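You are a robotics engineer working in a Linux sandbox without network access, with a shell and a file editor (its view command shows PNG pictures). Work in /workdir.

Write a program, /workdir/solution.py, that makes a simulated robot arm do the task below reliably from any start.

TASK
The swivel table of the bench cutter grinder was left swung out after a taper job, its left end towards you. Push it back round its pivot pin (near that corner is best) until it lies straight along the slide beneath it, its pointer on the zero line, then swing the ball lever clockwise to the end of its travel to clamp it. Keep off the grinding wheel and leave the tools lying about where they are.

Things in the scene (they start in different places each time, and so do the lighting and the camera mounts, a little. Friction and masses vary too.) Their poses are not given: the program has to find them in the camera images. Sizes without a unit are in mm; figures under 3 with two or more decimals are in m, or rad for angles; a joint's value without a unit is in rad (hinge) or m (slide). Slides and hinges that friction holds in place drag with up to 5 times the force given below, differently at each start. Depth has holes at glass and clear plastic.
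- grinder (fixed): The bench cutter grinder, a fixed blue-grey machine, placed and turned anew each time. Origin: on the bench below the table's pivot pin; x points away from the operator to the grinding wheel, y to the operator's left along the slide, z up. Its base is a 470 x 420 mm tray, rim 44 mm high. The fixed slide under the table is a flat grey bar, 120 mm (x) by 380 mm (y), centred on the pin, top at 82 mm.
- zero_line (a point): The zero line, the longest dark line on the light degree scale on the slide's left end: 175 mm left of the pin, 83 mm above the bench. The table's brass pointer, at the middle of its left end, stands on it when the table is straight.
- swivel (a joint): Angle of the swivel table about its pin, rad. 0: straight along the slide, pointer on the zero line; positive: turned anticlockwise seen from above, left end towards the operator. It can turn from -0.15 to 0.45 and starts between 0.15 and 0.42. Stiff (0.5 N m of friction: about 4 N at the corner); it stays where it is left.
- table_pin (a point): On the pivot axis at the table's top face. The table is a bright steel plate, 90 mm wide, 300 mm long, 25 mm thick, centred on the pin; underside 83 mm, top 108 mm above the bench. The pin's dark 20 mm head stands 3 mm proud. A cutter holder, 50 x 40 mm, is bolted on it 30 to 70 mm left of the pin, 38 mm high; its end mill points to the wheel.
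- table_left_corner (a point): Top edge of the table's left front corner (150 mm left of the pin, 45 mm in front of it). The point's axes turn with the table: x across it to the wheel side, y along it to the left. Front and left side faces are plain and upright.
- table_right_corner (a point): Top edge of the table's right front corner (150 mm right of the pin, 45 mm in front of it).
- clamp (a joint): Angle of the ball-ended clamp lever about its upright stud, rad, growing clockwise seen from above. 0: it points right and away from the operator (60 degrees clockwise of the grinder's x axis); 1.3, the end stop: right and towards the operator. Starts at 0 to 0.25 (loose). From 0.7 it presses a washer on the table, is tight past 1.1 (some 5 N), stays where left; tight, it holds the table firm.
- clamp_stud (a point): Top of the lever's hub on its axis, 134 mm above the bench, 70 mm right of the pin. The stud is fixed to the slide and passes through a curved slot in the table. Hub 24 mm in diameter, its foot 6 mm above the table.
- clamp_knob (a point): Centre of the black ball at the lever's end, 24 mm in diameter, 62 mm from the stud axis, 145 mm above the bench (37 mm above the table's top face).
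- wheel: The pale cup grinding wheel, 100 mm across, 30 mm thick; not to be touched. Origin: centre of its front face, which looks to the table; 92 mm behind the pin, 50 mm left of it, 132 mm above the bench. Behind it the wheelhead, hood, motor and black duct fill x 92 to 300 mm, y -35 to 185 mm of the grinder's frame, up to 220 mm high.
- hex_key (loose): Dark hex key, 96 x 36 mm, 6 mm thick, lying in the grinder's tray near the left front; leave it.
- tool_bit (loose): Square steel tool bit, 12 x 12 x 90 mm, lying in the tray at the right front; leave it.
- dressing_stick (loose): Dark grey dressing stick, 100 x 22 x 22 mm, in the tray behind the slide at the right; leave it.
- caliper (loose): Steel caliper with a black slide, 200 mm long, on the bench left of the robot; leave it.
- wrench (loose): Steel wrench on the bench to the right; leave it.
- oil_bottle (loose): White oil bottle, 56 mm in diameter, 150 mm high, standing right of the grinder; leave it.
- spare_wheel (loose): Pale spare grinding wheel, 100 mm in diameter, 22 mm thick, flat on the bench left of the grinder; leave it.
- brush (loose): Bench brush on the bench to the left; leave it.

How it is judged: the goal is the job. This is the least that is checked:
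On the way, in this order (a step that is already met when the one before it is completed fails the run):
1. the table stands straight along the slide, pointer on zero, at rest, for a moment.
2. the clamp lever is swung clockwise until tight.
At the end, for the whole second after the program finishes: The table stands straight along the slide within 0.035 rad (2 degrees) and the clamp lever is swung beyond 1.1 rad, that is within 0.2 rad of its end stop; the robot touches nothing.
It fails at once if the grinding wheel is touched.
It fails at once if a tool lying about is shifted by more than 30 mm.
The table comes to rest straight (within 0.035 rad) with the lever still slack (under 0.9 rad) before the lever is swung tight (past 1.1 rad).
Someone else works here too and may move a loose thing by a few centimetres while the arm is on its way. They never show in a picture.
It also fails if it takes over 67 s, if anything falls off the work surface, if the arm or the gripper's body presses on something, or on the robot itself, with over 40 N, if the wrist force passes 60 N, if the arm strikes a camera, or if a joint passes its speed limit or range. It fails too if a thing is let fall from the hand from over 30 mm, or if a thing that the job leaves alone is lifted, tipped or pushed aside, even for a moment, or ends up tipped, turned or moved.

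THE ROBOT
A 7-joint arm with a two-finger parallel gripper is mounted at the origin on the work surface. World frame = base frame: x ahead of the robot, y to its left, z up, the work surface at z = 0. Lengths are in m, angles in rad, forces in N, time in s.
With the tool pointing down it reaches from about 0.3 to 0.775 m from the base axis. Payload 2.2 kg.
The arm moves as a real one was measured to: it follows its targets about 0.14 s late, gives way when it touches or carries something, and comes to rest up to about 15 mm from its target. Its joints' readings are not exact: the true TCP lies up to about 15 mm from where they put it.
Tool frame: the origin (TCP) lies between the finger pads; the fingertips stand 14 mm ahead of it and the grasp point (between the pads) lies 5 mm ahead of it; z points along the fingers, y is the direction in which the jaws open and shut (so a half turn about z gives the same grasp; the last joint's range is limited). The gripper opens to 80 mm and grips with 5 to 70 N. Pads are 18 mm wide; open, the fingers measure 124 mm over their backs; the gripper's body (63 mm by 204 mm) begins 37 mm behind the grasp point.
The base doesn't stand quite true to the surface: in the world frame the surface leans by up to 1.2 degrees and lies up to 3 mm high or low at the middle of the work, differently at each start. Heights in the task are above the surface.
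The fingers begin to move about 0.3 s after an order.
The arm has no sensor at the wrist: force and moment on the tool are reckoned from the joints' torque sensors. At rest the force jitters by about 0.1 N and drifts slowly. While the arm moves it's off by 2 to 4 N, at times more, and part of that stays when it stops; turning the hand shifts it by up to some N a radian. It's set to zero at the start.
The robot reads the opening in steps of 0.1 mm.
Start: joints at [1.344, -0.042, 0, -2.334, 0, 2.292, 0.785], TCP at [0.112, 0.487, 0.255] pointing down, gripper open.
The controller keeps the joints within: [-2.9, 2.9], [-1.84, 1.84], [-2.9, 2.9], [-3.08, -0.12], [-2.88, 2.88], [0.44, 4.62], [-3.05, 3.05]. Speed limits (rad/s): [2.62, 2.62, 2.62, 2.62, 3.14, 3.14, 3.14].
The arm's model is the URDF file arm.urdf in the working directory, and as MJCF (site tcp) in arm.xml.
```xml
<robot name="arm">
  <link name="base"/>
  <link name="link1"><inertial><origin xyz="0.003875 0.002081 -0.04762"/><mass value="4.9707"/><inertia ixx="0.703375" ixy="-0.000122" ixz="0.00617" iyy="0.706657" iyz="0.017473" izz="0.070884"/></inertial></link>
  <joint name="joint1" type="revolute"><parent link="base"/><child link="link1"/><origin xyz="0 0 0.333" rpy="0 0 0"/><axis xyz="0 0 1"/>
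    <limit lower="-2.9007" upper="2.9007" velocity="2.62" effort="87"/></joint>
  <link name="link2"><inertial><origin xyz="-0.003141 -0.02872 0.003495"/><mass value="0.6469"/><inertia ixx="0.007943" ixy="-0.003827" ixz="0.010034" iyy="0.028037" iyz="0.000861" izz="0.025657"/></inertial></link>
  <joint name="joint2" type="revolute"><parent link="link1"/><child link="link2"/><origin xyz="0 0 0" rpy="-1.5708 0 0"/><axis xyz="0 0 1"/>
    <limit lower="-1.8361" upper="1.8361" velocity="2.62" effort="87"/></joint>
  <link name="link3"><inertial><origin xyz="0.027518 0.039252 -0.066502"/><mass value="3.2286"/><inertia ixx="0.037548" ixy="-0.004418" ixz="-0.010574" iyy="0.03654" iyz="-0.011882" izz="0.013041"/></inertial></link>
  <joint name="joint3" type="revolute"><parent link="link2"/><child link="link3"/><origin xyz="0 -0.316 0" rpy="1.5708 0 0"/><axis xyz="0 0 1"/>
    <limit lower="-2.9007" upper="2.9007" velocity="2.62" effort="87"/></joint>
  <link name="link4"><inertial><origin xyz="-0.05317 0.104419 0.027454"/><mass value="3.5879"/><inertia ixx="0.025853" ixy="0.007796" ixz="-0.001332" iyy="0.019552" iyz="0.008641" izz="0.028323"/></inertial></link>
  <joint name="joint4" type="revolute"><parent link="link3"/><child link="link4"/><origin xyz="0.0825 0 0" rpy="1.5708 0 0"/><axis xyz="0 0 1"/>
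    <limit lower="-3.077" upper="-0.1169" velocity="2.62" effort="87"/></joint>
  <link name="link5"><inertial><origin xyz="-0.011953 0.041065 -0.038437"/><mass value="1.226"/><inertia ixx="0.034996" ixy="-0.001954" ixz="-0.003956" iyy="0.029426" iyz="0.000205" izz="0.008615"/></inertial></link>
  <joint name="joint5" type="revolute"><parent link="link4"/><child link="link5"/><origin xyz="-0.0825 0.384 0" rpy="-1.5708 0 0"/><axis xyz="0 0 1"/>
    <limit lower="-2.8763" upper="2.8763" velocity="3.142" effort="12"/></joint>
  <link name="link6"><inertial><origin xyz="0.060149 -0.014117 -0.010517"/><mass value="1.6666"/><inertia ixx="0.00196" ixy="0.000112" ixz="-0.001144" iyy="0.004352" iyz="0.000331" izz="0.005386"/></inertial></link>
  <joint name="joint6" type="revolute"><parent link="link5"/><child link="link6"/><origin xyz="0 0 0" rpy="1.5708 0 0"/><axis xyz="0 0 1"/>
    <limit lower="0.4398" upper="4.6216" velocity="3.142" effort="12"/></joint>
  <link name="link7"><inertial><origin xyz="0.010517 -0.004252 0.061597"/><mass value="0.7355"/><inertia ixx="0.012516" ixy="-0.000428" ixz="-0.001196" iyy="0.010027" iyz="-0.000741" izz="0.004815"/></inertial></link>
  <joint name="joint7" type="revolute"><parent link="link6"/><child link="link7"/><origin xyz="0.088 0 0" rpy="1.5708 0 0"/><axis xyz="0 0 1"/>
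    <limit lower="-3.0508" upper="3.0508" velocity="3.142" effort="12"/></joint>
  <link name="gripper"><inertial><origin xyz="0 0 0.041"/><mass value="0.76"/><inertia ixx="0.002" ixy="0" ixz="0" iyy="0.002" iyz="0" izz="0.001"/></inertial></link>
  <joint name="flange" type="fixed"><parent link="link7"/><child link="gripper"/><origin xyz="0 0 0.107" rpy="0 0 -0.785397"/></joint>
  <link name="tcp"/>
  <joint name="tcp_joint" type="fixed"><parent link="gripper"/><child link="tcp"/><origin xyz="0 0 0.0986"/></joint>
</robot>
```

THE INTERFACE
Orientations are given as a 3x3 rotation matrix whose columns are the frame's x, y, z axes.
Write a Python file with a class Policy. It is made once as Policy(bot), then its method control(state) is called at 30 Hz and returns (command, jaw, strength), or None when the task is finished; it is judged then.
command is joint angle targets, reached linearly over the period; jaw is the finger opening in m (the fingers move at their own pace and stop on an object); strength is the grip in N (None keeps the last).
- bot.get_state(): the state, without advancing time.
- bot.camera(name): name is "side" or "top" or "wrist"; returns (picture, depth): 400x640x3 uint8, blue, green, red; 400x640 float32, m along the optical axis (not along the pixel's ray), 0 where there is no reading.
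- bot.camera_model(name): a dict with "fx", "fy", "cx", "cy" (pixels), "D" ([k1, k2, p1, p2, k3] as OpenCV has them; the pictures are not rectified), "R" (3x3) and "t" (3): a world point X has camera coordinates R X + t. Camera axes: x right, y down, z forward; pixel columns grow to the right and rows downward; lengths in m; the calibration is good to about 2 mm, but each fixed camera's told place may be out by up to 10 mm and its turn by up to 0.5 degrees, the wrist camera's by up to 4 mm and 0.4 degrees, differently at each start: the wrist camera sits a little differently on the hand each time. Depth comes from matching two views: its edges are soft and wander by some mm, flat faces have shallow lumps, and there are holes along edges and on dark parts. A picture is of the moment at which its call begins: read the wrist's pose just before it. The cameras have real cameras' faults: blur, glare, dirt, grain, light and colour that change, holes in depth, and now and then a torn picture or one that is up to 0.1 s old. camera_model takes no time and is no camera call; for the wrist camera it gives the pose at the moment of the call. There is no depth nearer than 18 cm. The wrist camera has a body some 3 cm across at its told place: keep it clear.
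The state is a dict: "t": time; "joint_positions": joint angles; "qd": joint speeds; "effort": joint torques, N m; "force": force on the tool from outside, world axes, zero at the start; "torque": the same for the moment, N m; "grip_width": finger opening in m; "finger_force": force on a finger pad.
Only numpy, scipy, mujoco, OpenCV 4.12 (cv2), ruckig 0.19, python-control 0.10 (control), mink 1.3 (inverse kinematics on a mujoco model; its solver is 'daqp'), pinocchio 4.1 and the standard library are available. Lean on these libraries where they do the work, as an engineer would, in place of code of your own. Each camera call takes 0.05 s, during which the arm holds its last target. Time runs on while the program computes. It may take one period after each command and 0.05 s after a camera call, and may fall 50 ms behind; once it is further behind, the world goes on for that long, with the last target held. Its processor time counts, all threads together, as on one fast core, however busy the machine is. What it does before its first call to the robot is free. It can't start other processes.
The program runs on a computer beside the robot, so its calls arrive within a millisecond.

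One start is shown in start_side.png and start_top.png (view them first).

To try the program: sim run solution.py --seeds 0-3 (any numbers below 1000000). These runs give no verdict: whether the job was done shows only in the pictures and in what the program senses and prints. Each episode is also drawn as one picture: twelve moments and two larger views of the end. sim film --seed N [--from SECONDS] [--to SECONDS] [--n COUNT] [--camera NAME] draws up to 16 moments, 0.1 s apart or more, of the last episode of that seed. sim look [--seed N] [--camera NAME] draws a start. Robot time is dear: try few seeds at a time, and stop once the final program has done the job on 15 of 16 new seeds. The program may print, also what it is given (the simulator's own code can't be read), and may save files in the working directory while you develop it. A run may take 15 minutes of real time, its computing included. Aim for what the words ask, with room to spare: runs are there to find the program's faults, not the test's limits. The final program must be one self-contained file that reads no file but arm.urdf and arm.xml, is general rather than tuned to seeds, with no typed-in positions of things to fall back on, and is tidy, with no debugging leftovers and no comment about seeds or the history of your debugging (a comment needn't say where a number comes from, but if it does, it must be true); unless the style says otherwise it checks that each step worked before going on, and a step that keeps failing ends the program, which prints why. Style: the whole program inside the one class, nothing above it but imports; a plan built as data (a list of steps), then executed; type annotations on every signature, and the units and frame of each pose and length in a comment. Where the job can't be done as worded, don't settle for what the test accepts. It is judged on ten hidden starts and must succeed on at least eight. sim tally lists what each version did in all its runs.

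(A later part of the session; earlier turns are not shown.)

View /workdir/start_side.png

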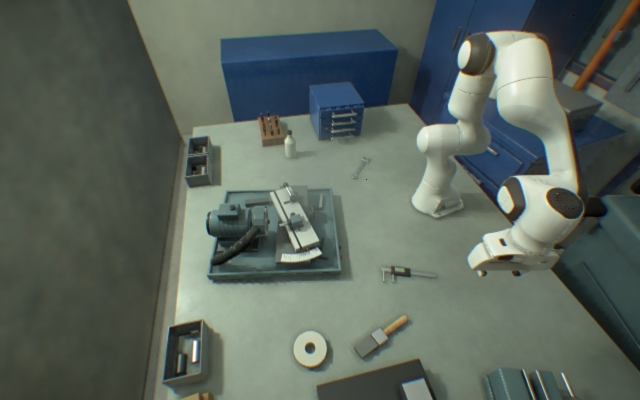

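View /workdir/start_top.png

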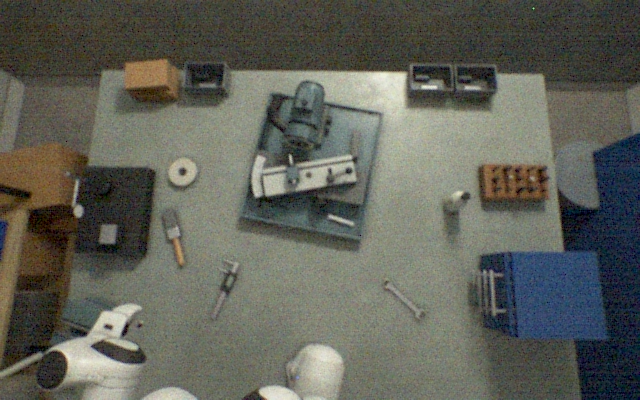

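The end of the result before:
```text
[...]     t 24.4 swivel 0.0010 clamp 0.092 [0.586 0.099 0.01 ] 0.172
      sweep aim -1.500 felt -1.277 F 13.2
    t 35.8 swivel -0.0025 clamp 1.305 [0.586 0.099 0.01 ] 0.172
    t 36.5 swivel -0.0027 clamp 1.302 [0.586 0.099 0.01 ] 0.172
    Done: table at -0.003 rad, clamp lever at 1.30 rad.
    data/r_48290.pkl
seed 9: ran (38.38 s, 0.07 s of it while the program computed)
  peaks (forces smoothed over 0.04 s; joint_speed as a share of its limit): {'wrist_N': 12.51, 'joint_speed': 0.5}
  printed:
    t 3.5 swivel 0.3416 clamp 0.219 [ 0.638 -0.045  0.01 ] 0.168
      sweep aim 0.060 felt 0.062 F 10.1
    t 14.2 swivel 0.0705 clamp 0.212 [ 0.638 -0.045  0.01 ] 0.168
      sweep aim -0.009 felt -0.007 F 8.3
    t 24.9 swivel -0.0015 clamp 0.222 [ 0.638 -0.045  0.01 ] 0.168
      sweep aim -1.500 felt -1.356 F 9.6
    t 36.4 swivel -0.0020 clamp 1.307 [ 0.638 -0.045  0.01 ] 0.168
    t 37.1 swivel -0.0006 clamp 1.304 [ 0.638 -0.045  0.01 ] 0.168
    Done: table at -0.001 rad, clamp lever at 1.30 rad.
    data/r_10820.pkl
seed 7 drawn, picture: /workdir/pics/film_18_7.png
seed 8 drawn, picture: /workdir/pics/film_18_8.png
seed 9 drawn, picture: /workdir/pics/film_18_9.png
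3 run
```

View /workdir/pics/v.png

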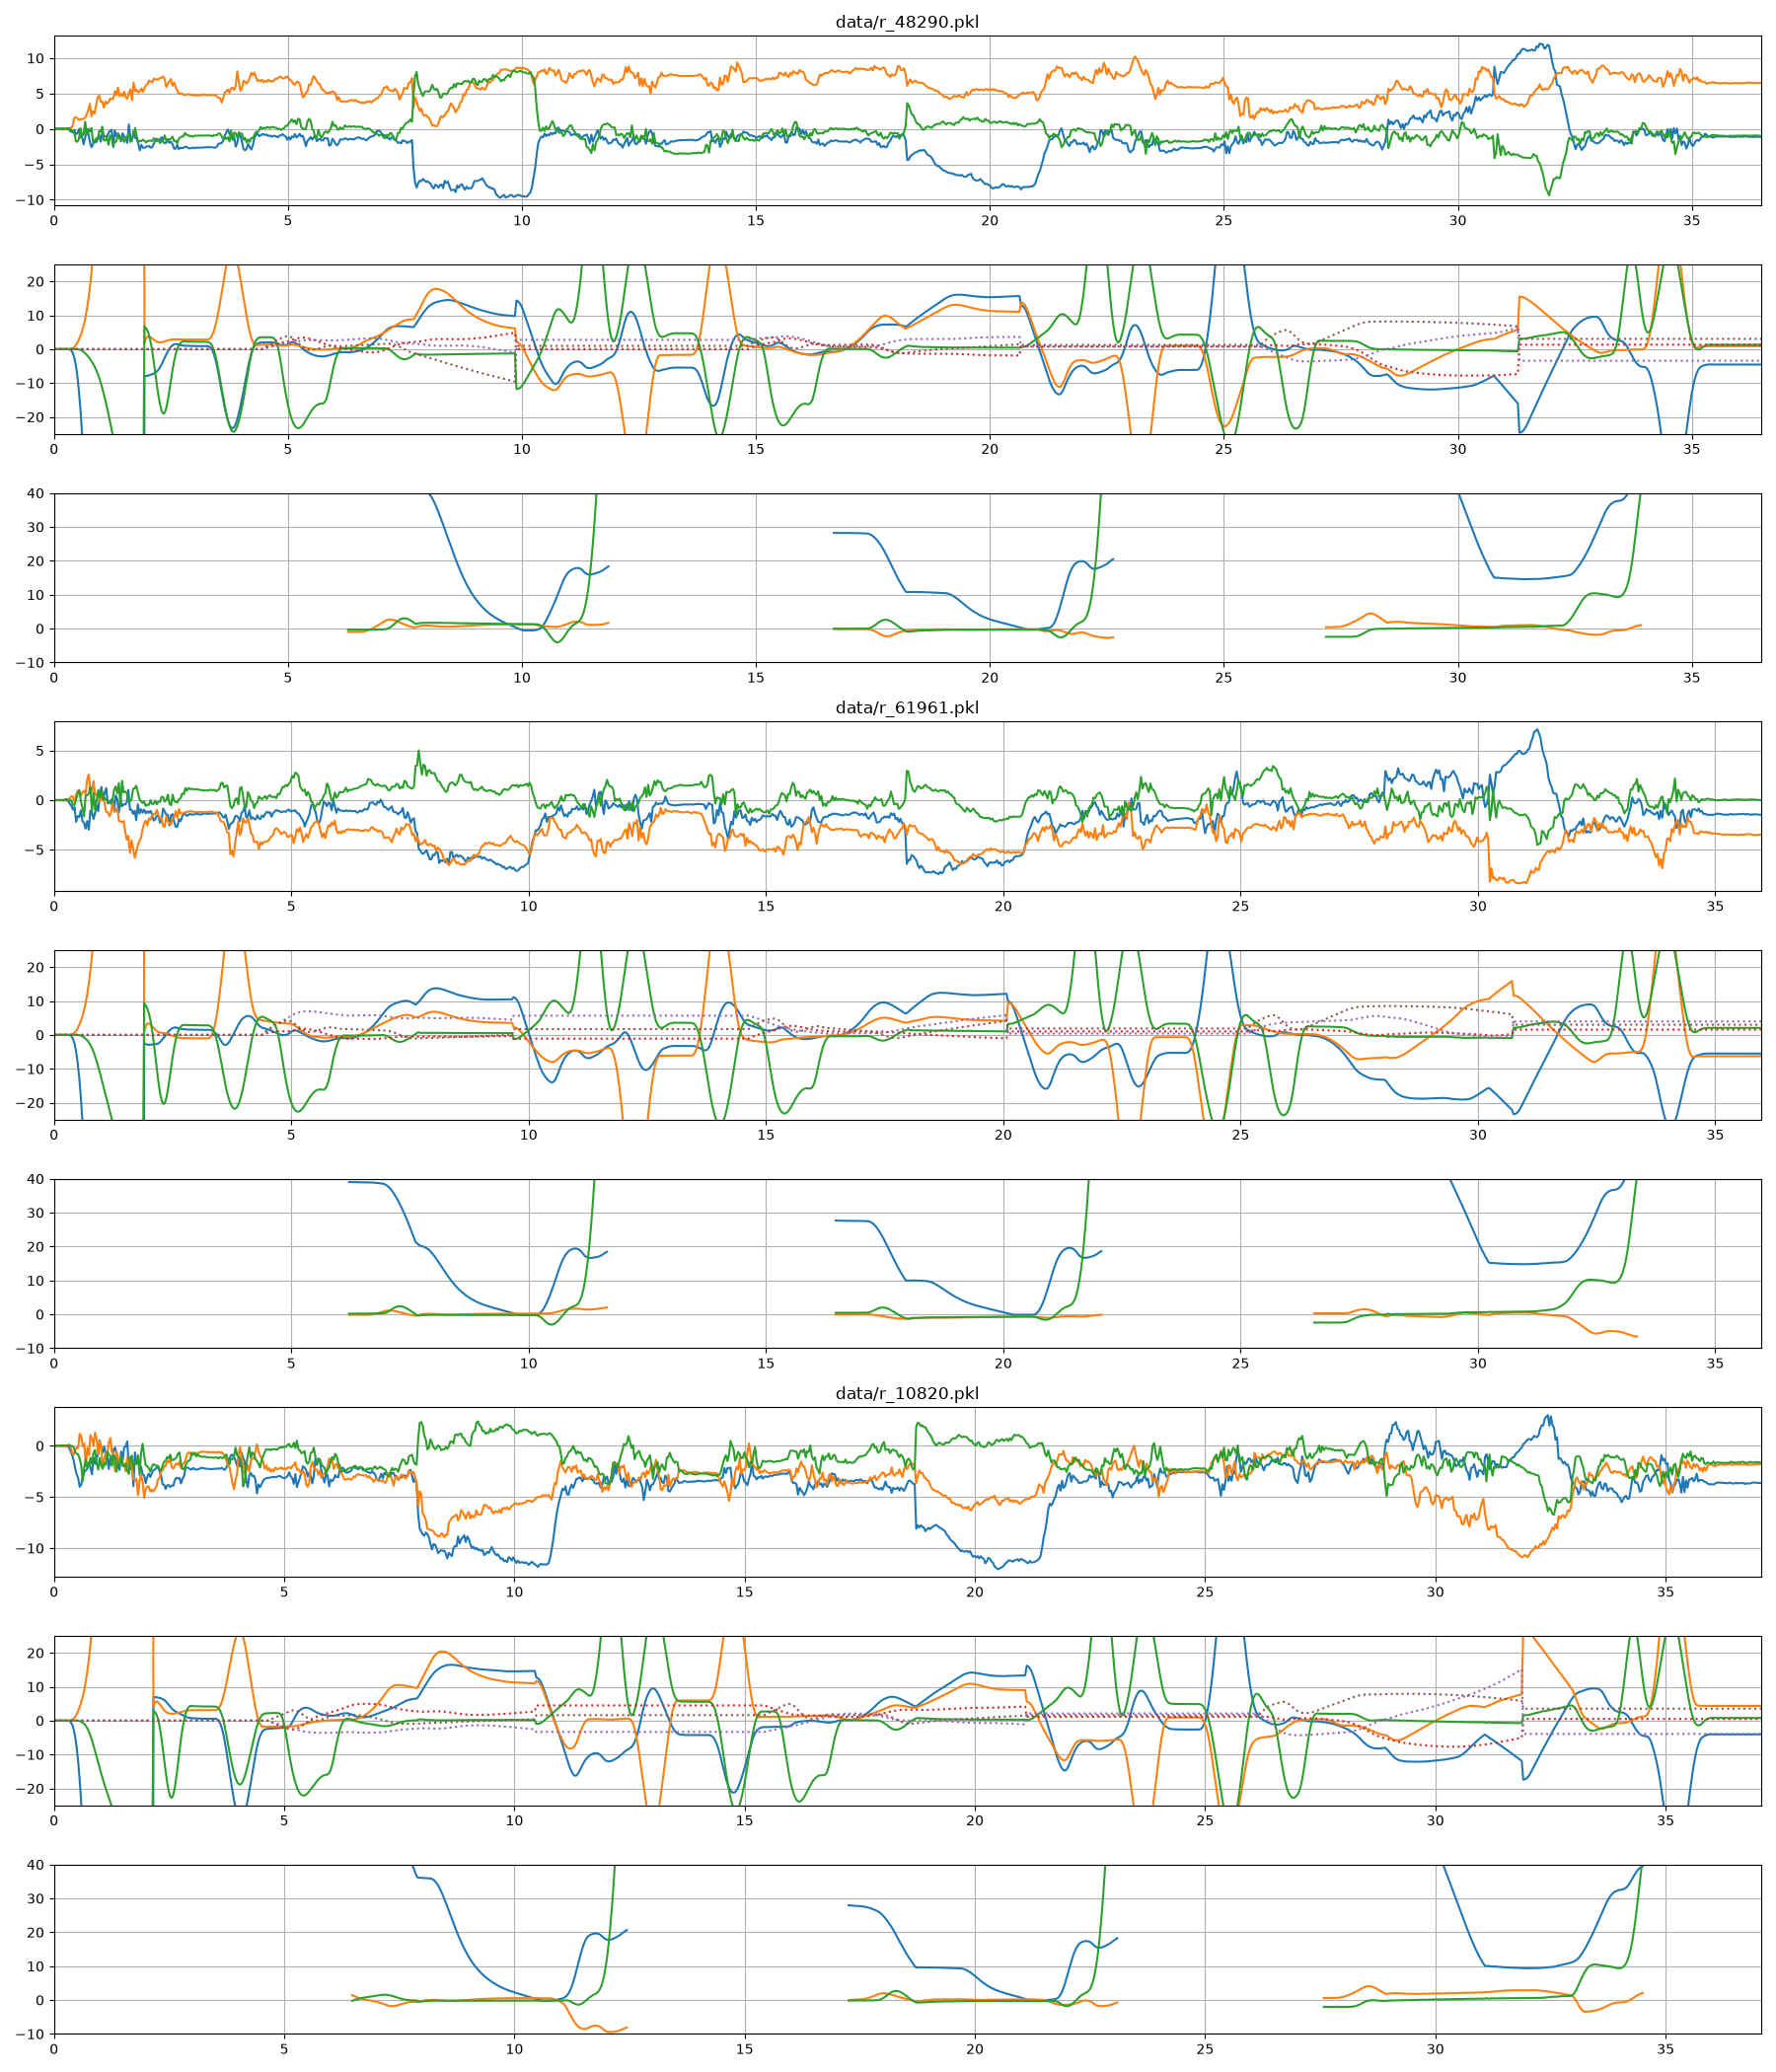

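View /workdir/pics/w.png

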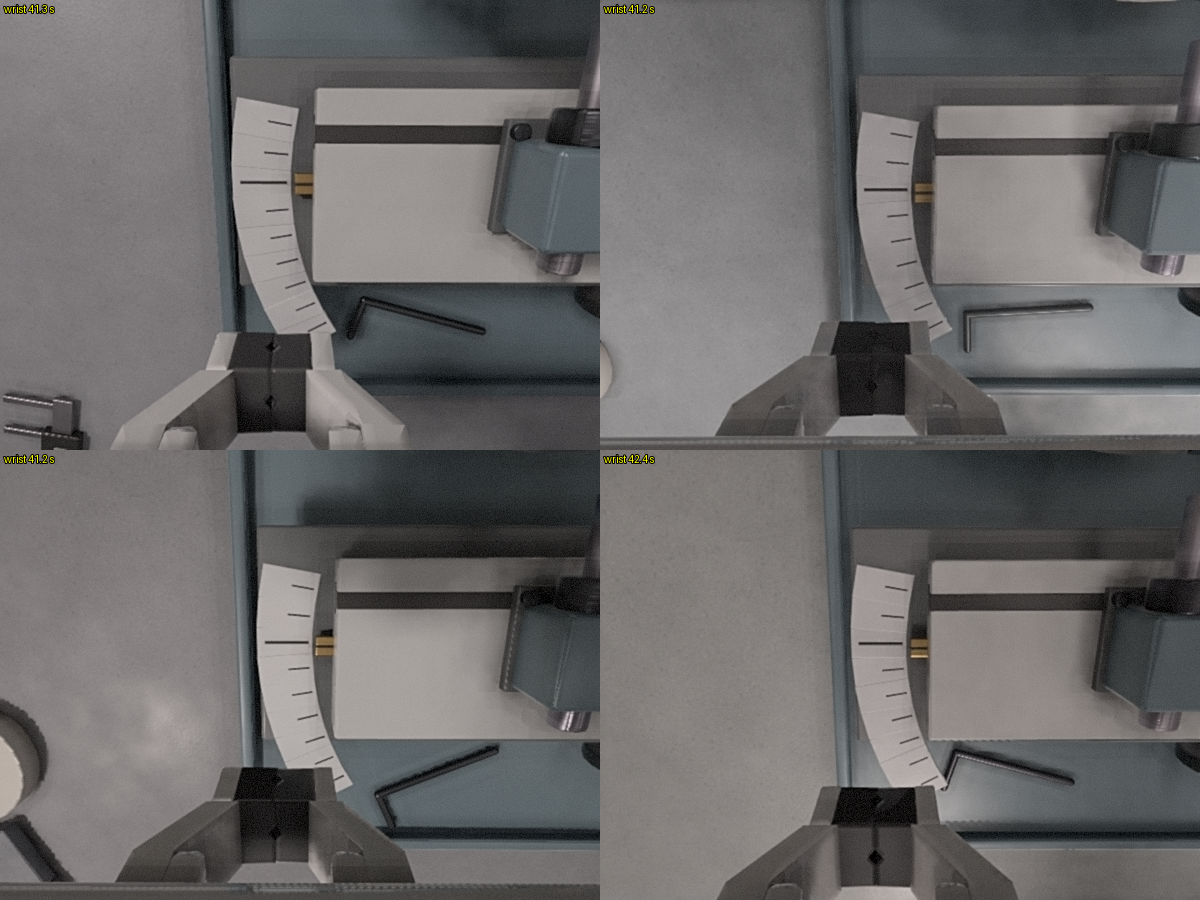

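```bash
cd /workdir; sed -n 1,205p solution.py; awk 'length>105' solution.py; python - <<'E'
import ast
t=ast.parse(open('solution.py').read())
print([type(n).__name__ for n in t.body])
for f in ast.walk(t):
    if isinstance(f,ast.FunctionDef) and (f.returns is None or any(a.annotation is None and a.arg!='self' for a in f.args.args)): print('unannotated',f.name)
E
```

```text
from collections import deque
from typing import Callable, Generator, Iterator, NamedTuple, Optional

import cv2
import mink
import mujoco
import numpy as np
import ruckig
from scipy import ndimage
from scipy.optimize import least_squares
from scipy.spatial.transform import Rotation


class Policy:
    """Push the grinder's swivel table straight, then swing its clamp lever tight.

    Both are pushed with the shut fingers, and measured from above with the wrist camera
    after every push.

    Units: m, rad, N, s. A pose is a 4x4 matrix. Frames:
      world    the robot's base frame.
      grinder  origin on the bench below the pin, x to the wheel, y left along the slide, z up.
      table    the grinder frame turned about z by the swivel angle.
      lever    origin on the bench below the stud, x along the lever, z up.
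    """

    class Failure(Exception):
        """A try at a step had to be broken off; the message says why."""

    class Step(NamedTuple):
        name: str
        action: Callable[[], Iterator[np.ndarray]]  # yields joint targets, rad
        fault: Callable[[], Optional[str]]          # what is still wrong, None if nothing
        tries: int

    PERIOD = 1 / 30                      # s
    LAG_TICKS = 6                        # periods by which the arm trails its targets
    GRIP = 40.0                          # N, holds the fingers shut
    LATE = 39.0                          # s, no time is left to push a nearly straight table again
    LAST_START = 52.0                    # s, a try begun later would not end in time

    # The grinder. Lengths in m; heights are z in the grinder frame.
    TRAY_FRONT, TRAY_HALF_WIDTH, TRAY_TOP = -0.17, 0.21, 0.035   # grinder x, y, z
    SLIDE_HALF = np.array([0.060, 0.190])                        # grinder x, y
    TABLE_HALF = np.array([0.045, 0.150])                        # table x, y
    SLIDE_TOP, TABLE_TOP = 0.082, 0.108
    STUD = np.array([0.0, -0.070, 0.0])                          # grinder frame
    LEVER_LENGTH, BALL_RADIUS = 0.062, 0.012
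    LEVER_ZERO = -np.pi / 3              # rad, heading of the lever at clamp angle 0, grinder frame
    CLAMP_STOP = 1.3                     # rad

    # TCP positions in m, and the hand's turn about z in rad, each in the frame named.
    VIEW_TCP, VIEW_TILT = np.array([-0.05, 0.0, 0.275]), 0.317   # grinder; tilt aims the camera down
    LEFT_TCP, LEFT_TURN = np.array([-0.060, 0.122, 0.106]), -0.45    # table; body clears the holder
    RIGHT_TCP, RIGHT_TURN = np.array([-0.057, -0.122, 0.106]), 0.2   # table; body clears the hub
    LEVER_TCP, LEVER_TURN = np.array([0.062, 0.021, 0.146]), np.pi / 2   # lever; behind the ball
    HOVER_HEIGHT = 0.20                  # m, grinder z of a TCP that passes over holder and lever
    STAND_OFF = 0.017                    # m, gap between the fingers and a part on the way down or up

    FIRST_AIM = 0.06                     # rad, the first push stops this short of zero
    STRAIGHT = 0.010                     # rad, swivel angle that needs no further push
    STRAIGHT_ENOUGH = 0.025              # rad, swivel angle accepted late, or after clamping
    TIGHT = 1.22                         # rad, clamp angle that counts as at the stop
    PUSH_FORCE = 38.0                    # N, a push ends at this force
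    MAX_LEAD = 0.08                      # m, a push ends when the goal is this far ahead of the hand
    LANDING_FORCE = 12.0                 # N, a descent ends at this force

    def __init__(self, bot: object) -> None:
        model = mujoco.MjModel.from_xml_path("arm.xml")
        self.sensed = mink.Configuration(model)
        self.solver = mink.Configuration(model)
        self.tcp_task = mink.FrameTask("tcp", "site", position_cost=1.0, orientation_cost=0.5)
        self.elbow_task = mink.PostureTask(model, cost=[0, 0, 0.05, 0, 0, 0, 0])
        self.elbow_task.set_target(np.zeros(7))
        self.limits = [mink.ConfigurationLimit(model, min_distance_from_limits=0.05)]

        self.bot = bot
        self.state = bot.get_state()
        self.joints = np.array(self.state["joint_positions"])   # rad, the latest joint targets
        self.goals = deque([self.tcp_pose()], maxlen=self.LAG_TICKS)   # latest TCP goals, world
        self.trim = np.zeros(3)          # m, world; added to the goal to cancel the arm's sag

        self.grinder: Optional[np.ndarray] = None   # pose of the grinder frame, world
        self.swivel: Optional[float] = None         # rad, as last seen
        self.clamp: Optional[float] = None          # rad, as last seen
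        self.push_error: dict[int, float] = {}      # rad, seen minus felt swivel, by push direction

        self.plan = [
            self.Step("find the grinder", self.find_grinder, self.grinder_fault, 4),
            self.Step("survey the table", self.survey, self.survey_fault, 2),
            self.Step("straighten the table", self.push_table, self.table_fault, 5),
            self.Step("tighten the clamp", self.push_lever, self.clamp_fault, 3),
            self.Step("check the clamped table", self.measure, self.result_fault, 2),
        ]
        self.targets = self.execute()

    def control(self, state: dict) -> Optional[tuple[np.ndarray, float, float]]:
        self.state = state
        target = next(self.targets, None)
        return None if target is None else (target, 0.0, self.GRIP)

    def execute(self) -> Iterator[np.ndarray]:
        """Run the plan, repeating each step until its check passes or its tries run out."""
        for step in self.plan:
            for _ in range(step.tries):
                try:
                    yield from step.action()
                    fault = step.fault()
                except self.Failure as failure:
                    fault = str(failure)
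                if fault is None or self.state["t"] > self.LAST_START:
                    break
            if fault is not None:
                print(f"Could not {step.name}: {fault}.")
                return
        print(f"Done: table at {self.swivel:+.3f} rad, clamp lever at {self.clamp:.2f} rad.")

    # ---- Steps and their checks

    def find_grinder(self) -> Iterator[np.ndarray]:
        yield from self.hold(1)
        self.grinder = self.locate_from_top()

    def grinder_fault(self) -> Optional[str]:
        return "nothing in the top view matches its shape" if self.grinder is None else None

    def survey(self) -> Iterator[np.ndarray]:
        """Swing round to the grinder, well over the things on the bench, and take a first look."""
        above = self.pose([0.0, 0.0, 0.04]) @ self.view_pose()   # world
        yield from self.swing_to(above)
        yield from self.look()

    def survey_fault(self) -> Optional[str]:
        return f"the lever already bites, at {self.clamp:.2f} rad" if self.clamp > 0.7 else None

    def push_table(self) -> Iterator[np.ndarray]:
        """Push the front face near the left corner, or near the right one if past zero.

        The first push at a corner stops short. Where the table is then seen to stand
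        calibrates the next push against the errors of arm and camera.
        """
        direction = -1 if self.swivel > 0 else 1
        contact = (self.hand_pose(self.LEFT_TCP, self.LEFT_TURN) if direction < 0
                   else self.hand_pose(self.RIGHT_TCP, self.RIGHT_TURN))   # table frame
        if direction in self.push_error:
            aim = -self.push_error[direction]
        elif -direction in self.push_error:   # an error across the table mirrors at its other end
            aim = self.push_error[-direction] - direction * self.STRAIGHT
        else:
            aim = -direction * self.FIRST_AIM
        felt = yield from self.push_round(self.grinder, contact, self.swivel, aim, direction)
        yield from self.look()
        self.push_error[direction] = self.swivel - felt

    def table_fault(self) -> Optional[str]:
        late = self.state["t"] > self.LATE
        if abs(self.swivel) > (self.STRAIGHT_ENOUGH if late else self.STRAIGHT):
            return f"it stands at {self.swivel:+.3f} rad"
        return None

    def push_lever(self) -> Iterator[np.ndarray]:
        """Push the ball clockwise, aiming past the end stop so that the stop ends the push."""
        pivot = self.grinder @ self.pose(self.STUD, self.LEVER_ZERO)   # world
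        contact = self.hand_pose(self.LEVER_TCP, self.LEVER_TURN)      # lever frame
        yield from self.push_round(pivot, contact, -self.clamp, -self.CLAMP_STOP - 0.2, -1,
                                   stop_zone=0.36)
        yield from self.look()

    def clamp_fault(self) -> Optional[str]:
        return f"the lever stands at {self.clamp:.2f} rad" if self.clamp < self.TIGHT else None

    def result_fault(self) -> Optional[str]:
        if abs(self.swivel) > self.STRAIGHT_ENOUGH:
            return f"it has moved to {self.swivel:+.3f} rad"
        return self.clamp_fault()

    def look(self) -> Iterator[np.ndarray]:
        yield from self.move_to(self.view_pose())
        yield from self.measure()

    def measure(self) -> Iterator[np.ndarray]:
        """Let the arm come to rest and take the median of three good wrist pictures."""
        yield from self.hold(14)
        readings = []
        for _ in range(10):
            reading = self.read_wrist_picture()
            if reading is not None:
                readings.append(reading)
            yield from self.hold(1)
            if len(readings) == 3:
                break
        else:
            raise self.Failure("the wrist camera cannot make out table, slide and lever")
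        poses, swivels, clamps = zip(*readings)
        if self.swivel is None:   # the frame is then kept, so that push_error stays valid
            self.grinder = poses[np.argsort(swivels)[1]]
        self.swivel, self.clamp = float(np.median(swivels)), float(np.median(clamps))

    # ---- Perception

    def scan(self, camera: str, frame: np.ndarray) -> tuple[np.ndarray, np.ndarray, np.ndarray]:
        """Take a depth picture: camera position (m), each pixel's ray, and depth (m).

        Position and rays are in the frame whose world pose is given; a pixel sees the point
        position + depth * ray.
['ImportFrom', 'ImportFrom', 'Import', 'Import', 'Import', 'Import', 'Import', 'ImportFrom', 'ImportFrom', 'ImportFrom', 'ClassDef']
```

```bash
cd /workdir; sed -i 's/gap between the fingers and a part on the way down or up/gap between the fingers and a part on the way down/' solution.py
python - <<'E'
import numpy as np,itertools
from solution import Policy
class B:
    def get_state(s): return dict(joint_positions=[1.344,-.042,0,-2.334,0,2.292,.785])
bad=0
for x,y,yaw in itertools.product([.5,.6,.66,.68],[-.13,0,.13],[-.4,0,.4]):
    p=Policy(B());G=p.grinder=p.pose([x,y,.01],yaw);Z=lambda a:p.pose([0,0,0],a);pv=G@p.pose(p.STUD,p.LEVER_ZERO)
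    T=[p.pose([0,0,.04])@p.view_pose()]
    for f,c,A in[(G,p.hand_pose(p.LEFT_TCP,p.LEFT_TURN),(.55,-.15)),(pv,p.hand_pose(p.LEVER_TCP,p.LEVER_TURN),(.26,-1.5))]:
        for a in A:T+=[p.pose([0,0,.2-c[2,3]])@f@Z(a)@c,f@Z(a)@c]
    for i,t in enumerate(T):
        try:p.joints=p.joints_for(t)
        except p.Failure:print('unreachable',x,y,yaw,i);bad+=1
print('bad',bad)
E
sim run solution.py --seeds 100-107
```

```text
bad 0
seed 100: ran (38.55 s, 0.18 s of it while the program computed)
  peaks (forces smoothed over 0.04 s; joint_speed as a share of its limit): {'wrist_N': 12.43, 'joint_speed': 0.53}
  printed:
    Done: table at -0.002 rad, clamp lever at 1.29 rad.
seed 101: ran (37.71 s, 0.14 s of it while the program computed)
  peaks (forces smoothed over 0.04 s; joint_speed as a share of its limit): {'wrist_N': 13.48, 'joint_speed': 0.47}
  printed:
    Done: table at +0.003 rad, clamp lever at 1.29 rad.
seed 102: ran (37.98 s, 0.17 s of it while the program computed)
  peaks (forces smoothed over 0.04 s; joint_speed as a share of its limit): {'wrist_N': 12.78, 'joint_speed': 0.49}
  printed:
    Done: table at +0.002 rad, clamp lever at 1.31 rad.
seed 103: ran (38.75 s, 0.18 s of it while the program computed)
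  peaks (forces smoothed over 0.04 s; joint_speed as a share of its limit): {'wrist_N': 15.66, 'joint_speed': 0.44}
  printed:
    Done: table at -0.003 rad, clamp lever at 1.30 rad.
seed 104: ran (37.7 s, 0.07 s of it while the program computed)
  peaks (forces smoothed over 0.04 s; joint_speed as a share of its limit): {'wrist_N': 12.38, 'joint_speed': 0.52}
  printed:
    Done: table at -0.002 rad, clamp lever at 1.30 rad.
seed 105: ran (38.43 s, 0.07 s of it while the program computed)
  peaks (forces smoothed over 0.04 s; joint_speed as a share of its limit): {'wrist_N': 11.44, 'joint_speed': 0.47}
  printed:
    Done: table at -0.001 rad, clamp lever at 1.29 rad.
seed 106: ran (39.06 s, 0.23 s of it while the program computed)
  peaks (forces smoothed over 0.04 s; joint_speed as a share of its limit): {'wrist_N': 11.91, 'joint_speed': 0.44}
  printed:
    Done: table at +0.001 rad, clamp lever at 1.30 rad.
seed 107: ran (37.82 s, 0.12 s of it while the program computed)
  peaks (forces smoothed over 0.04 s; joint_speed as a share of its limit): {'wrist_N': 12.55, 'joint_speed': 0.44}
  printed:
    Done: table at -0.000 rad, clamp lever at 1.31 rad.
seed 100 drawn, picture: /workdir/pics/film_26_100.png
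seed 101 drawn, picture: /workdir/pics/film_26_101.png
seed 102 drawn, picture: /workdir/pics/film_26_102.png
seed 103 drawn, picture: /workdir/pics/film_26_103.png
seed 104 drawn, picture: /workdir/pics/film_26_104.png
seed 105 drawn, picture: /workdir/pics/film_26_105.png
seed 106 drawn, picture: /workdir/pics/film_26_106.png
seed 107 drawn, picture: /workdir/pics/film_26_107.png
8 run
```

```bash
cd /workdir; sim run solution.py --seeds 108-115 | grep -v drawn; python -c "
import cv2,numpy as np,glob
o=[cv2.resize(cv2.imread(glob.glob('pics/film_*_%d.png'%n)[0])[675:,:600],(480,360),interpolation=cv2.INTER_AREA) for n in range(100,116)]
cv2.imwrite('pics/w.png',np.vstack([np.hstack(o[i:i+4]) for i in range(0,16,4)]))"; sim tally
```

View /workdir/pics/w.png

View /workdir/pics/film_26_103.png

```text
seed 108: ran (37.99 s, 0.12 s of it while the program computed)
  peaks (forces smoothed over 0.04 s; joint_speed as a share of its limit): {'wrist_N': 13.08, 'joint_speed': 0.47}
  printed:
    Done: table at +0.003 rad, clamp lever at 1.30 rad.
seed 109: ran (38.91 s, 0.07 s of it while the program computed)
  peaks (forces smoothed over 0.04 s; joint_speed as a share of its limit): {'wrist_N': 11.35, 'joint_speed': 0.52}
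  printed:
    Done: table at -0.001 rad, clamp lever at 1.30 rad.
seed 110: ran (37.74 s, 0.14 s of it while the program computed)
  peaks (forces smoothed over 0.04 s; joint_speed as a share of its limit): {'wrist_N': 13.03, 'joint_speed': 0.44}
  printed:
    Done: table at +0.002 rad, clamp lever at 1.30 rad.
seed 111: ran (38.23 s, 0.09 s of it while the program computed)
  peaks (forces smoothed over 0.04 s; joint_speed as a share of its limit): {'wrist_N': 12.15, 'joint_speed': 0.44}
  printed:
    Done: table at -0.001 rad, clamp lever at 1.29 rad.
seed 112: ran (38.51 s, 0.24 s of it while the program computed)
  peaks (forces smoothed over 0.04 s; joint_speed as a share of its limit): {'wrist_N': 10.39, 'joint_speed': 0.61}
  printed:
    Done: table at +0.002 rad, clamp lever at 1.31 rad.
seed 113: ran (38.34 s, 0.28 s of it while the program computed)
  peaks (forces smoothed over 0.04 s; joint_speed as a share of its limit): {'wrist_N': 14.12, 'joint_speed': 0.44}
  printed:
    Done: table at -0.002 rad, clamp lever at 1.31 rad.
seed 114: ran (38.22 s, 0.12 s of it while the program computed)
  peaks (forces smoothed over 0.04 s; joint_speed as a share of its limit): {'wrist_N': 14.32, 'joint_speed': 0.48}
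  printed:
    Done: table at +0.001 rad, clamp lever at 1.30 rad.
seed 115: ran (38.69 s, 0.23 s of it while the program computed)
  peaks (forces smoothed over 0.04 s; joint_speed as a share of its limit): {'wrist_N': 12.43, 'joint_speed': 0.44}
  printed:
    Done: table at +0.002 rad, clamp lever at 1.30 rad.
8 run
version 1, dev/collect.py: 3 runs, on seeds 0-2; peak wrist force 2 N, highest fall 0 mm, largest shift of a thing to be left alone 0 mm
version 2, dev/collect2.py: 4 runs, on seeds 3-6; peak wrist force 1 N, highest fall 0 mm, largest shift of a thing to be left alone 0 mm
version 3, dev/logged.py: 2 runs, on seeds 0-1; peak wrist force 44 N, highest fall 0 mm, largest shift of a thing to be left alone 0 mm
version 4, dev/logged.py: 2 runs, on seeds 1-2; peak wrist force 10 N, highest fall 0 mm, largest shift of a thing to be left alone 0 mm
version 5, dev/touch.py: 3 runs, on seeds 3-5; peak wrist force 14 N, highest fall 0 mm, largest shift of a thing to be left alone 0 mm
version 6, dev/over.py: 1 runs, on seeds 6; peak wrist force 12 N, highest fall 0 mm, largest shift of a thing to be left alone 0 mm
version 7, dev/logged.py: 3 runs, on seeds 7-9; peak wrist force 13 N, highest fall 0 mm, largest shift of a thing to be left alone 0 mm
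version 8, solution.py as it stands: 16 runs, on seeds 100-115; peak wrist force 16 N, highest fall 0 mm, largest shift of a thing to be left alone 0 mm
```

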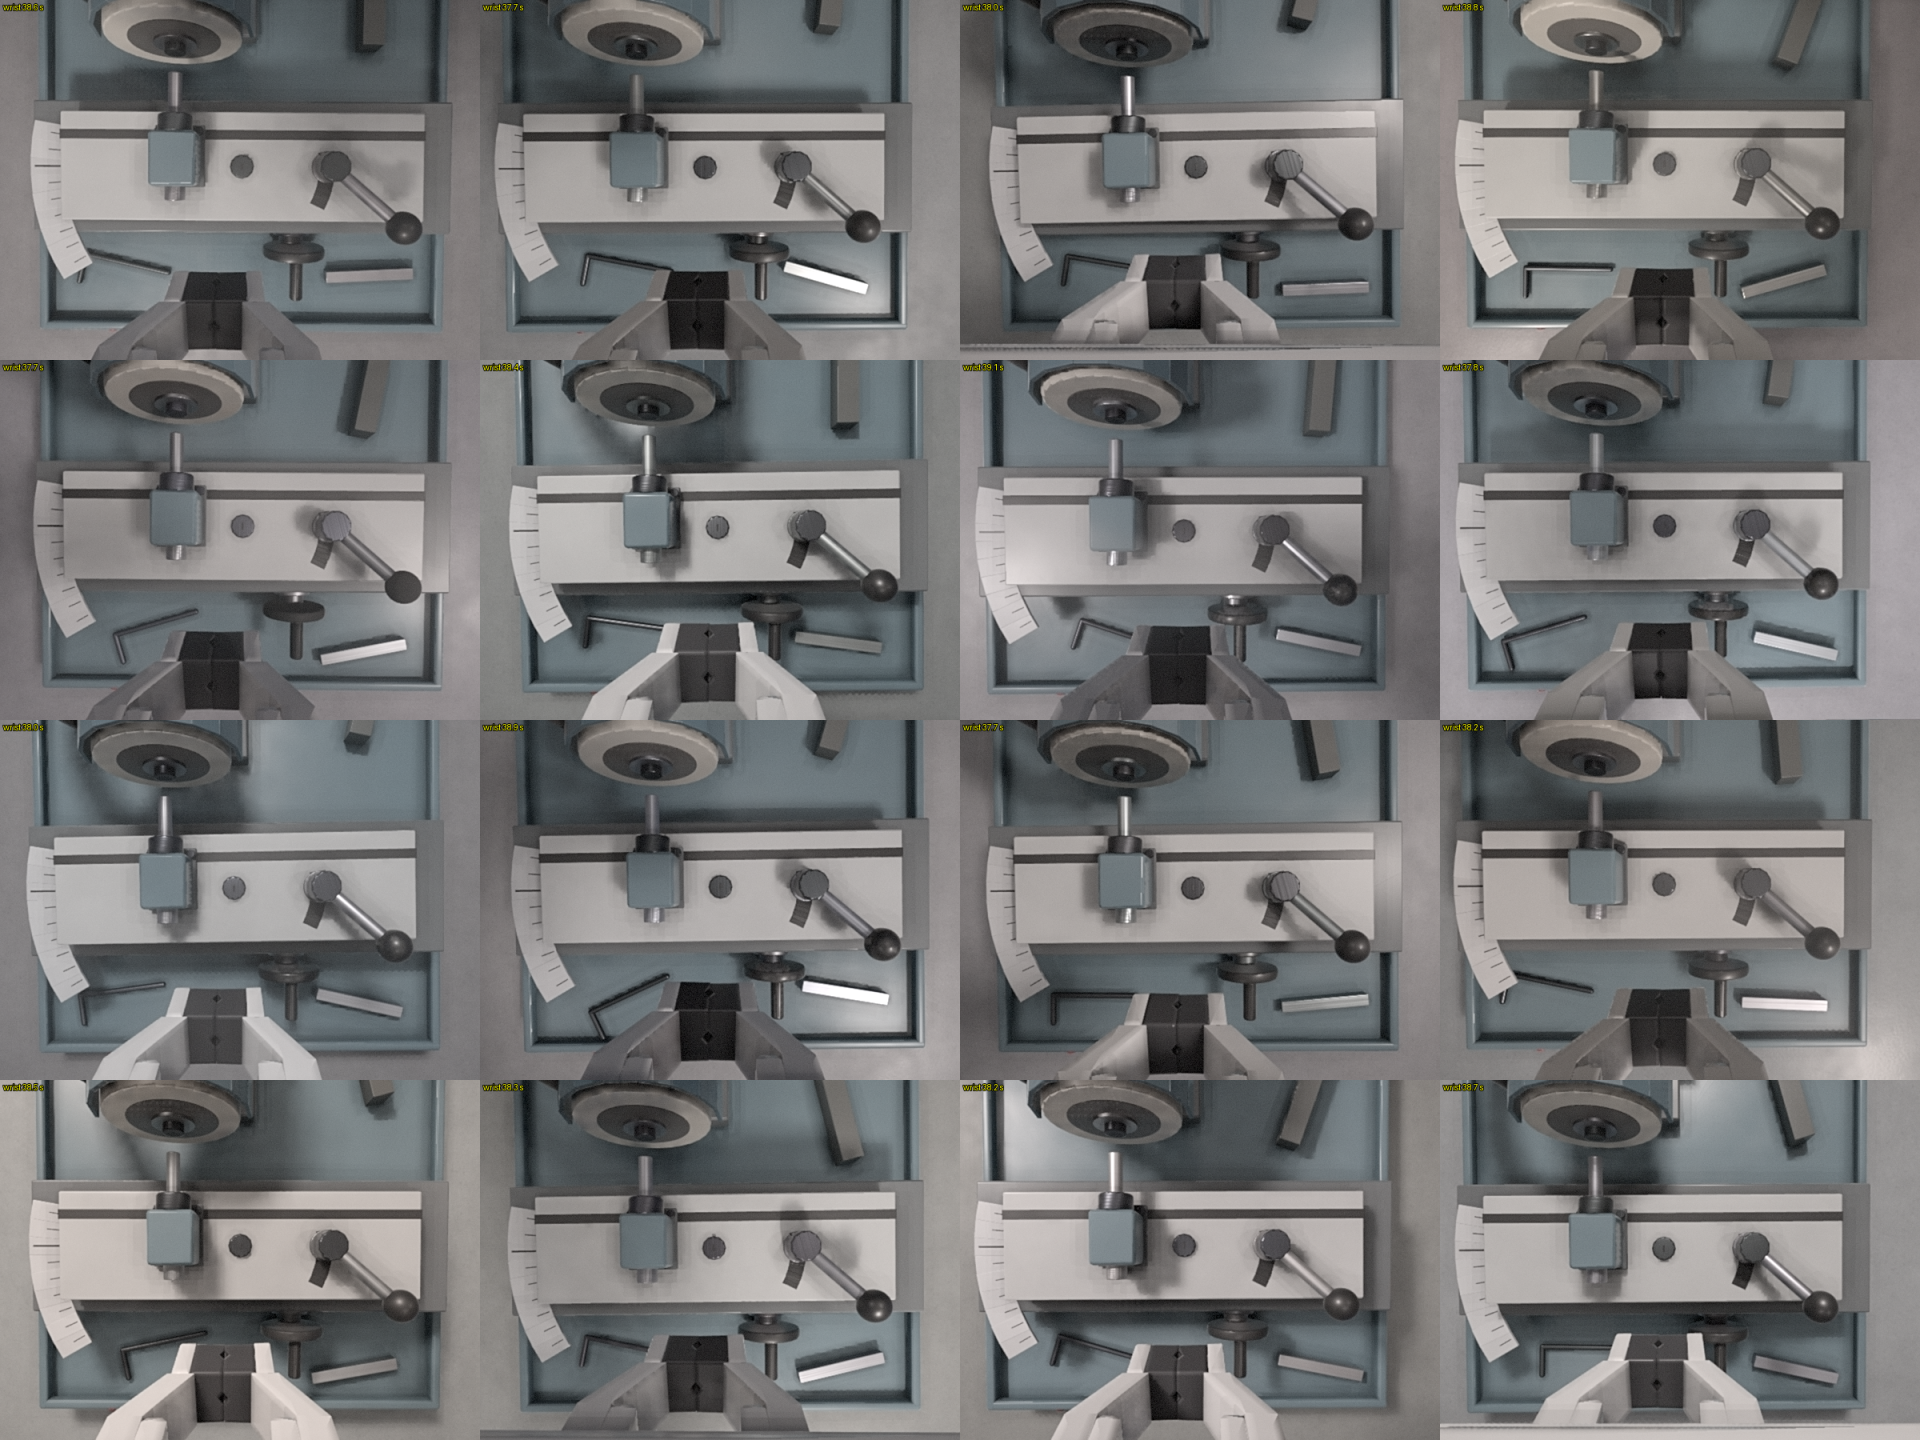

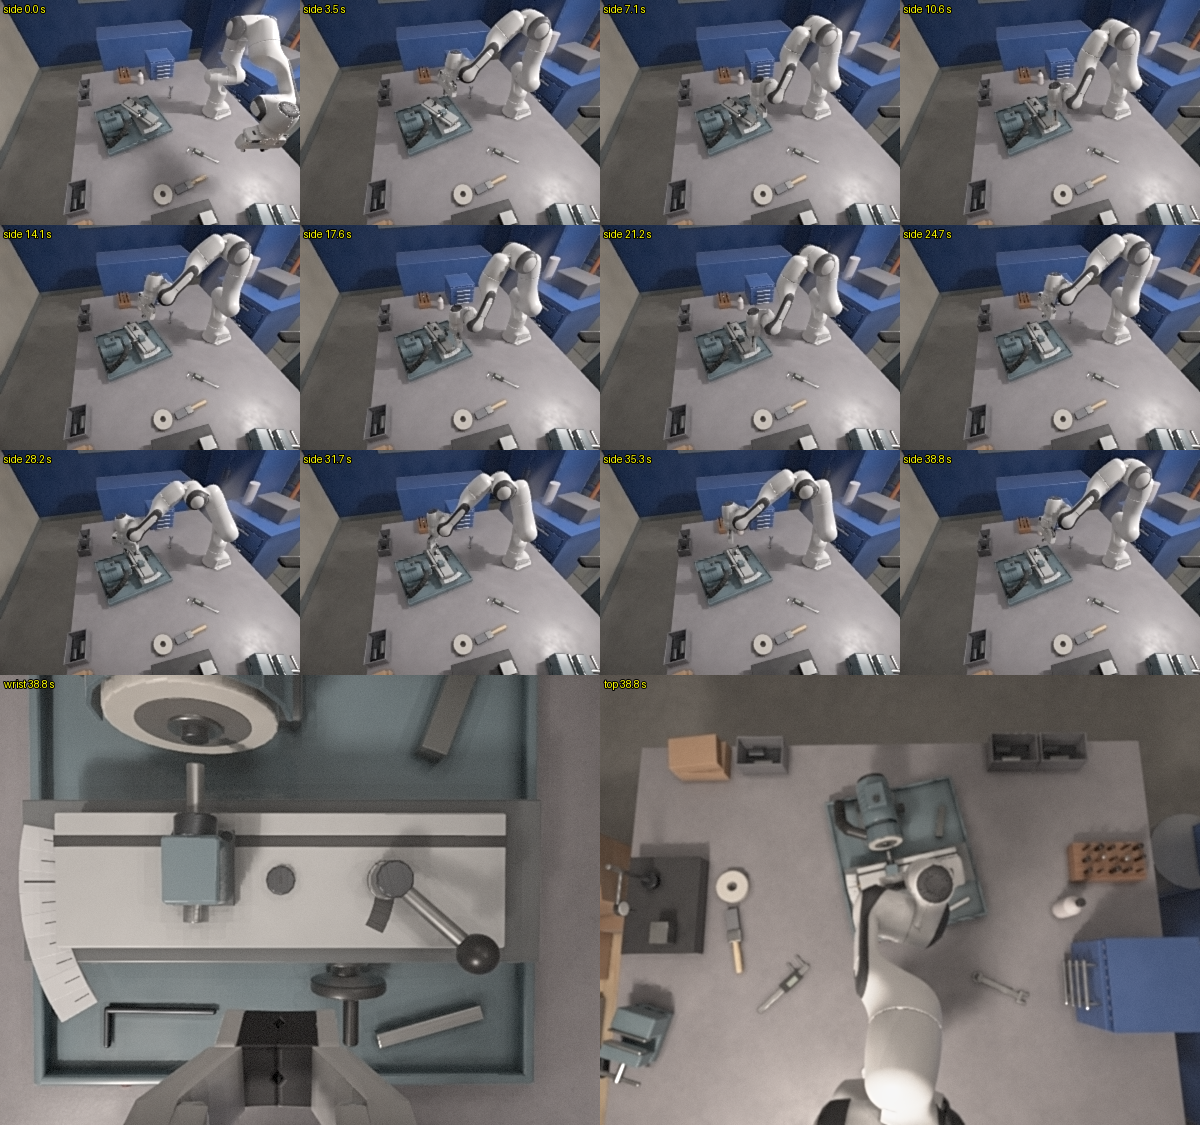

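```bash
cd /workdir; python - <<'E'
import pickle,numpy as np
def box(lo,hi): return np.stack(np.meshgrid(*[np.linspace(a,b,12) for a,b in zip(lo,hi)]),-1).reshape(-1,3)
parts=dict(body=box([-.032,-.102,-.1],[.032,.102,-.032]),cam=box([.051,-.009,-.096],[.083,.023,-.064]))
obs=dict(wheel=([.092,0,.082],[.122,.1,.182]),head=([.092,-.035,0],[.3,.185,.22]))
for n in ['61961','48290','10820','35377']:
    rec,L=pickle.load(open(f'data/r_{n}.pkl','rb'));G=np.linalg.inv(rec[-1]['g']);o={}
    for a,P in parts.items():
        W=np.vstack([P@(G@l[1])[:3,:3].T+(G@l[1])[:3,3] for l in L])
        for b,(lo,hi) in obs.items(): o[a+'-'+b]=round(1e3*np.linalg.norm(W-np.clip(W,lo,hi),axis=1).min())
    print(o)
E
```

```text
{'body-wheel': 47, 'body-head': 25, 'cam-wheel': 62, 'cam-head': 22}
{'body-wheel': 48, 'body-head': 29, 'cam-wheel': 53, 'cam-head': 12}
{'body-wheel': 47, 'body-head': 31, 'cam-wheel': 67, 'cam-head': 27}
{'body-wheel': 47, 'body-head': 30, 'cam-wheel': 29, 'cam-head': 16}
```

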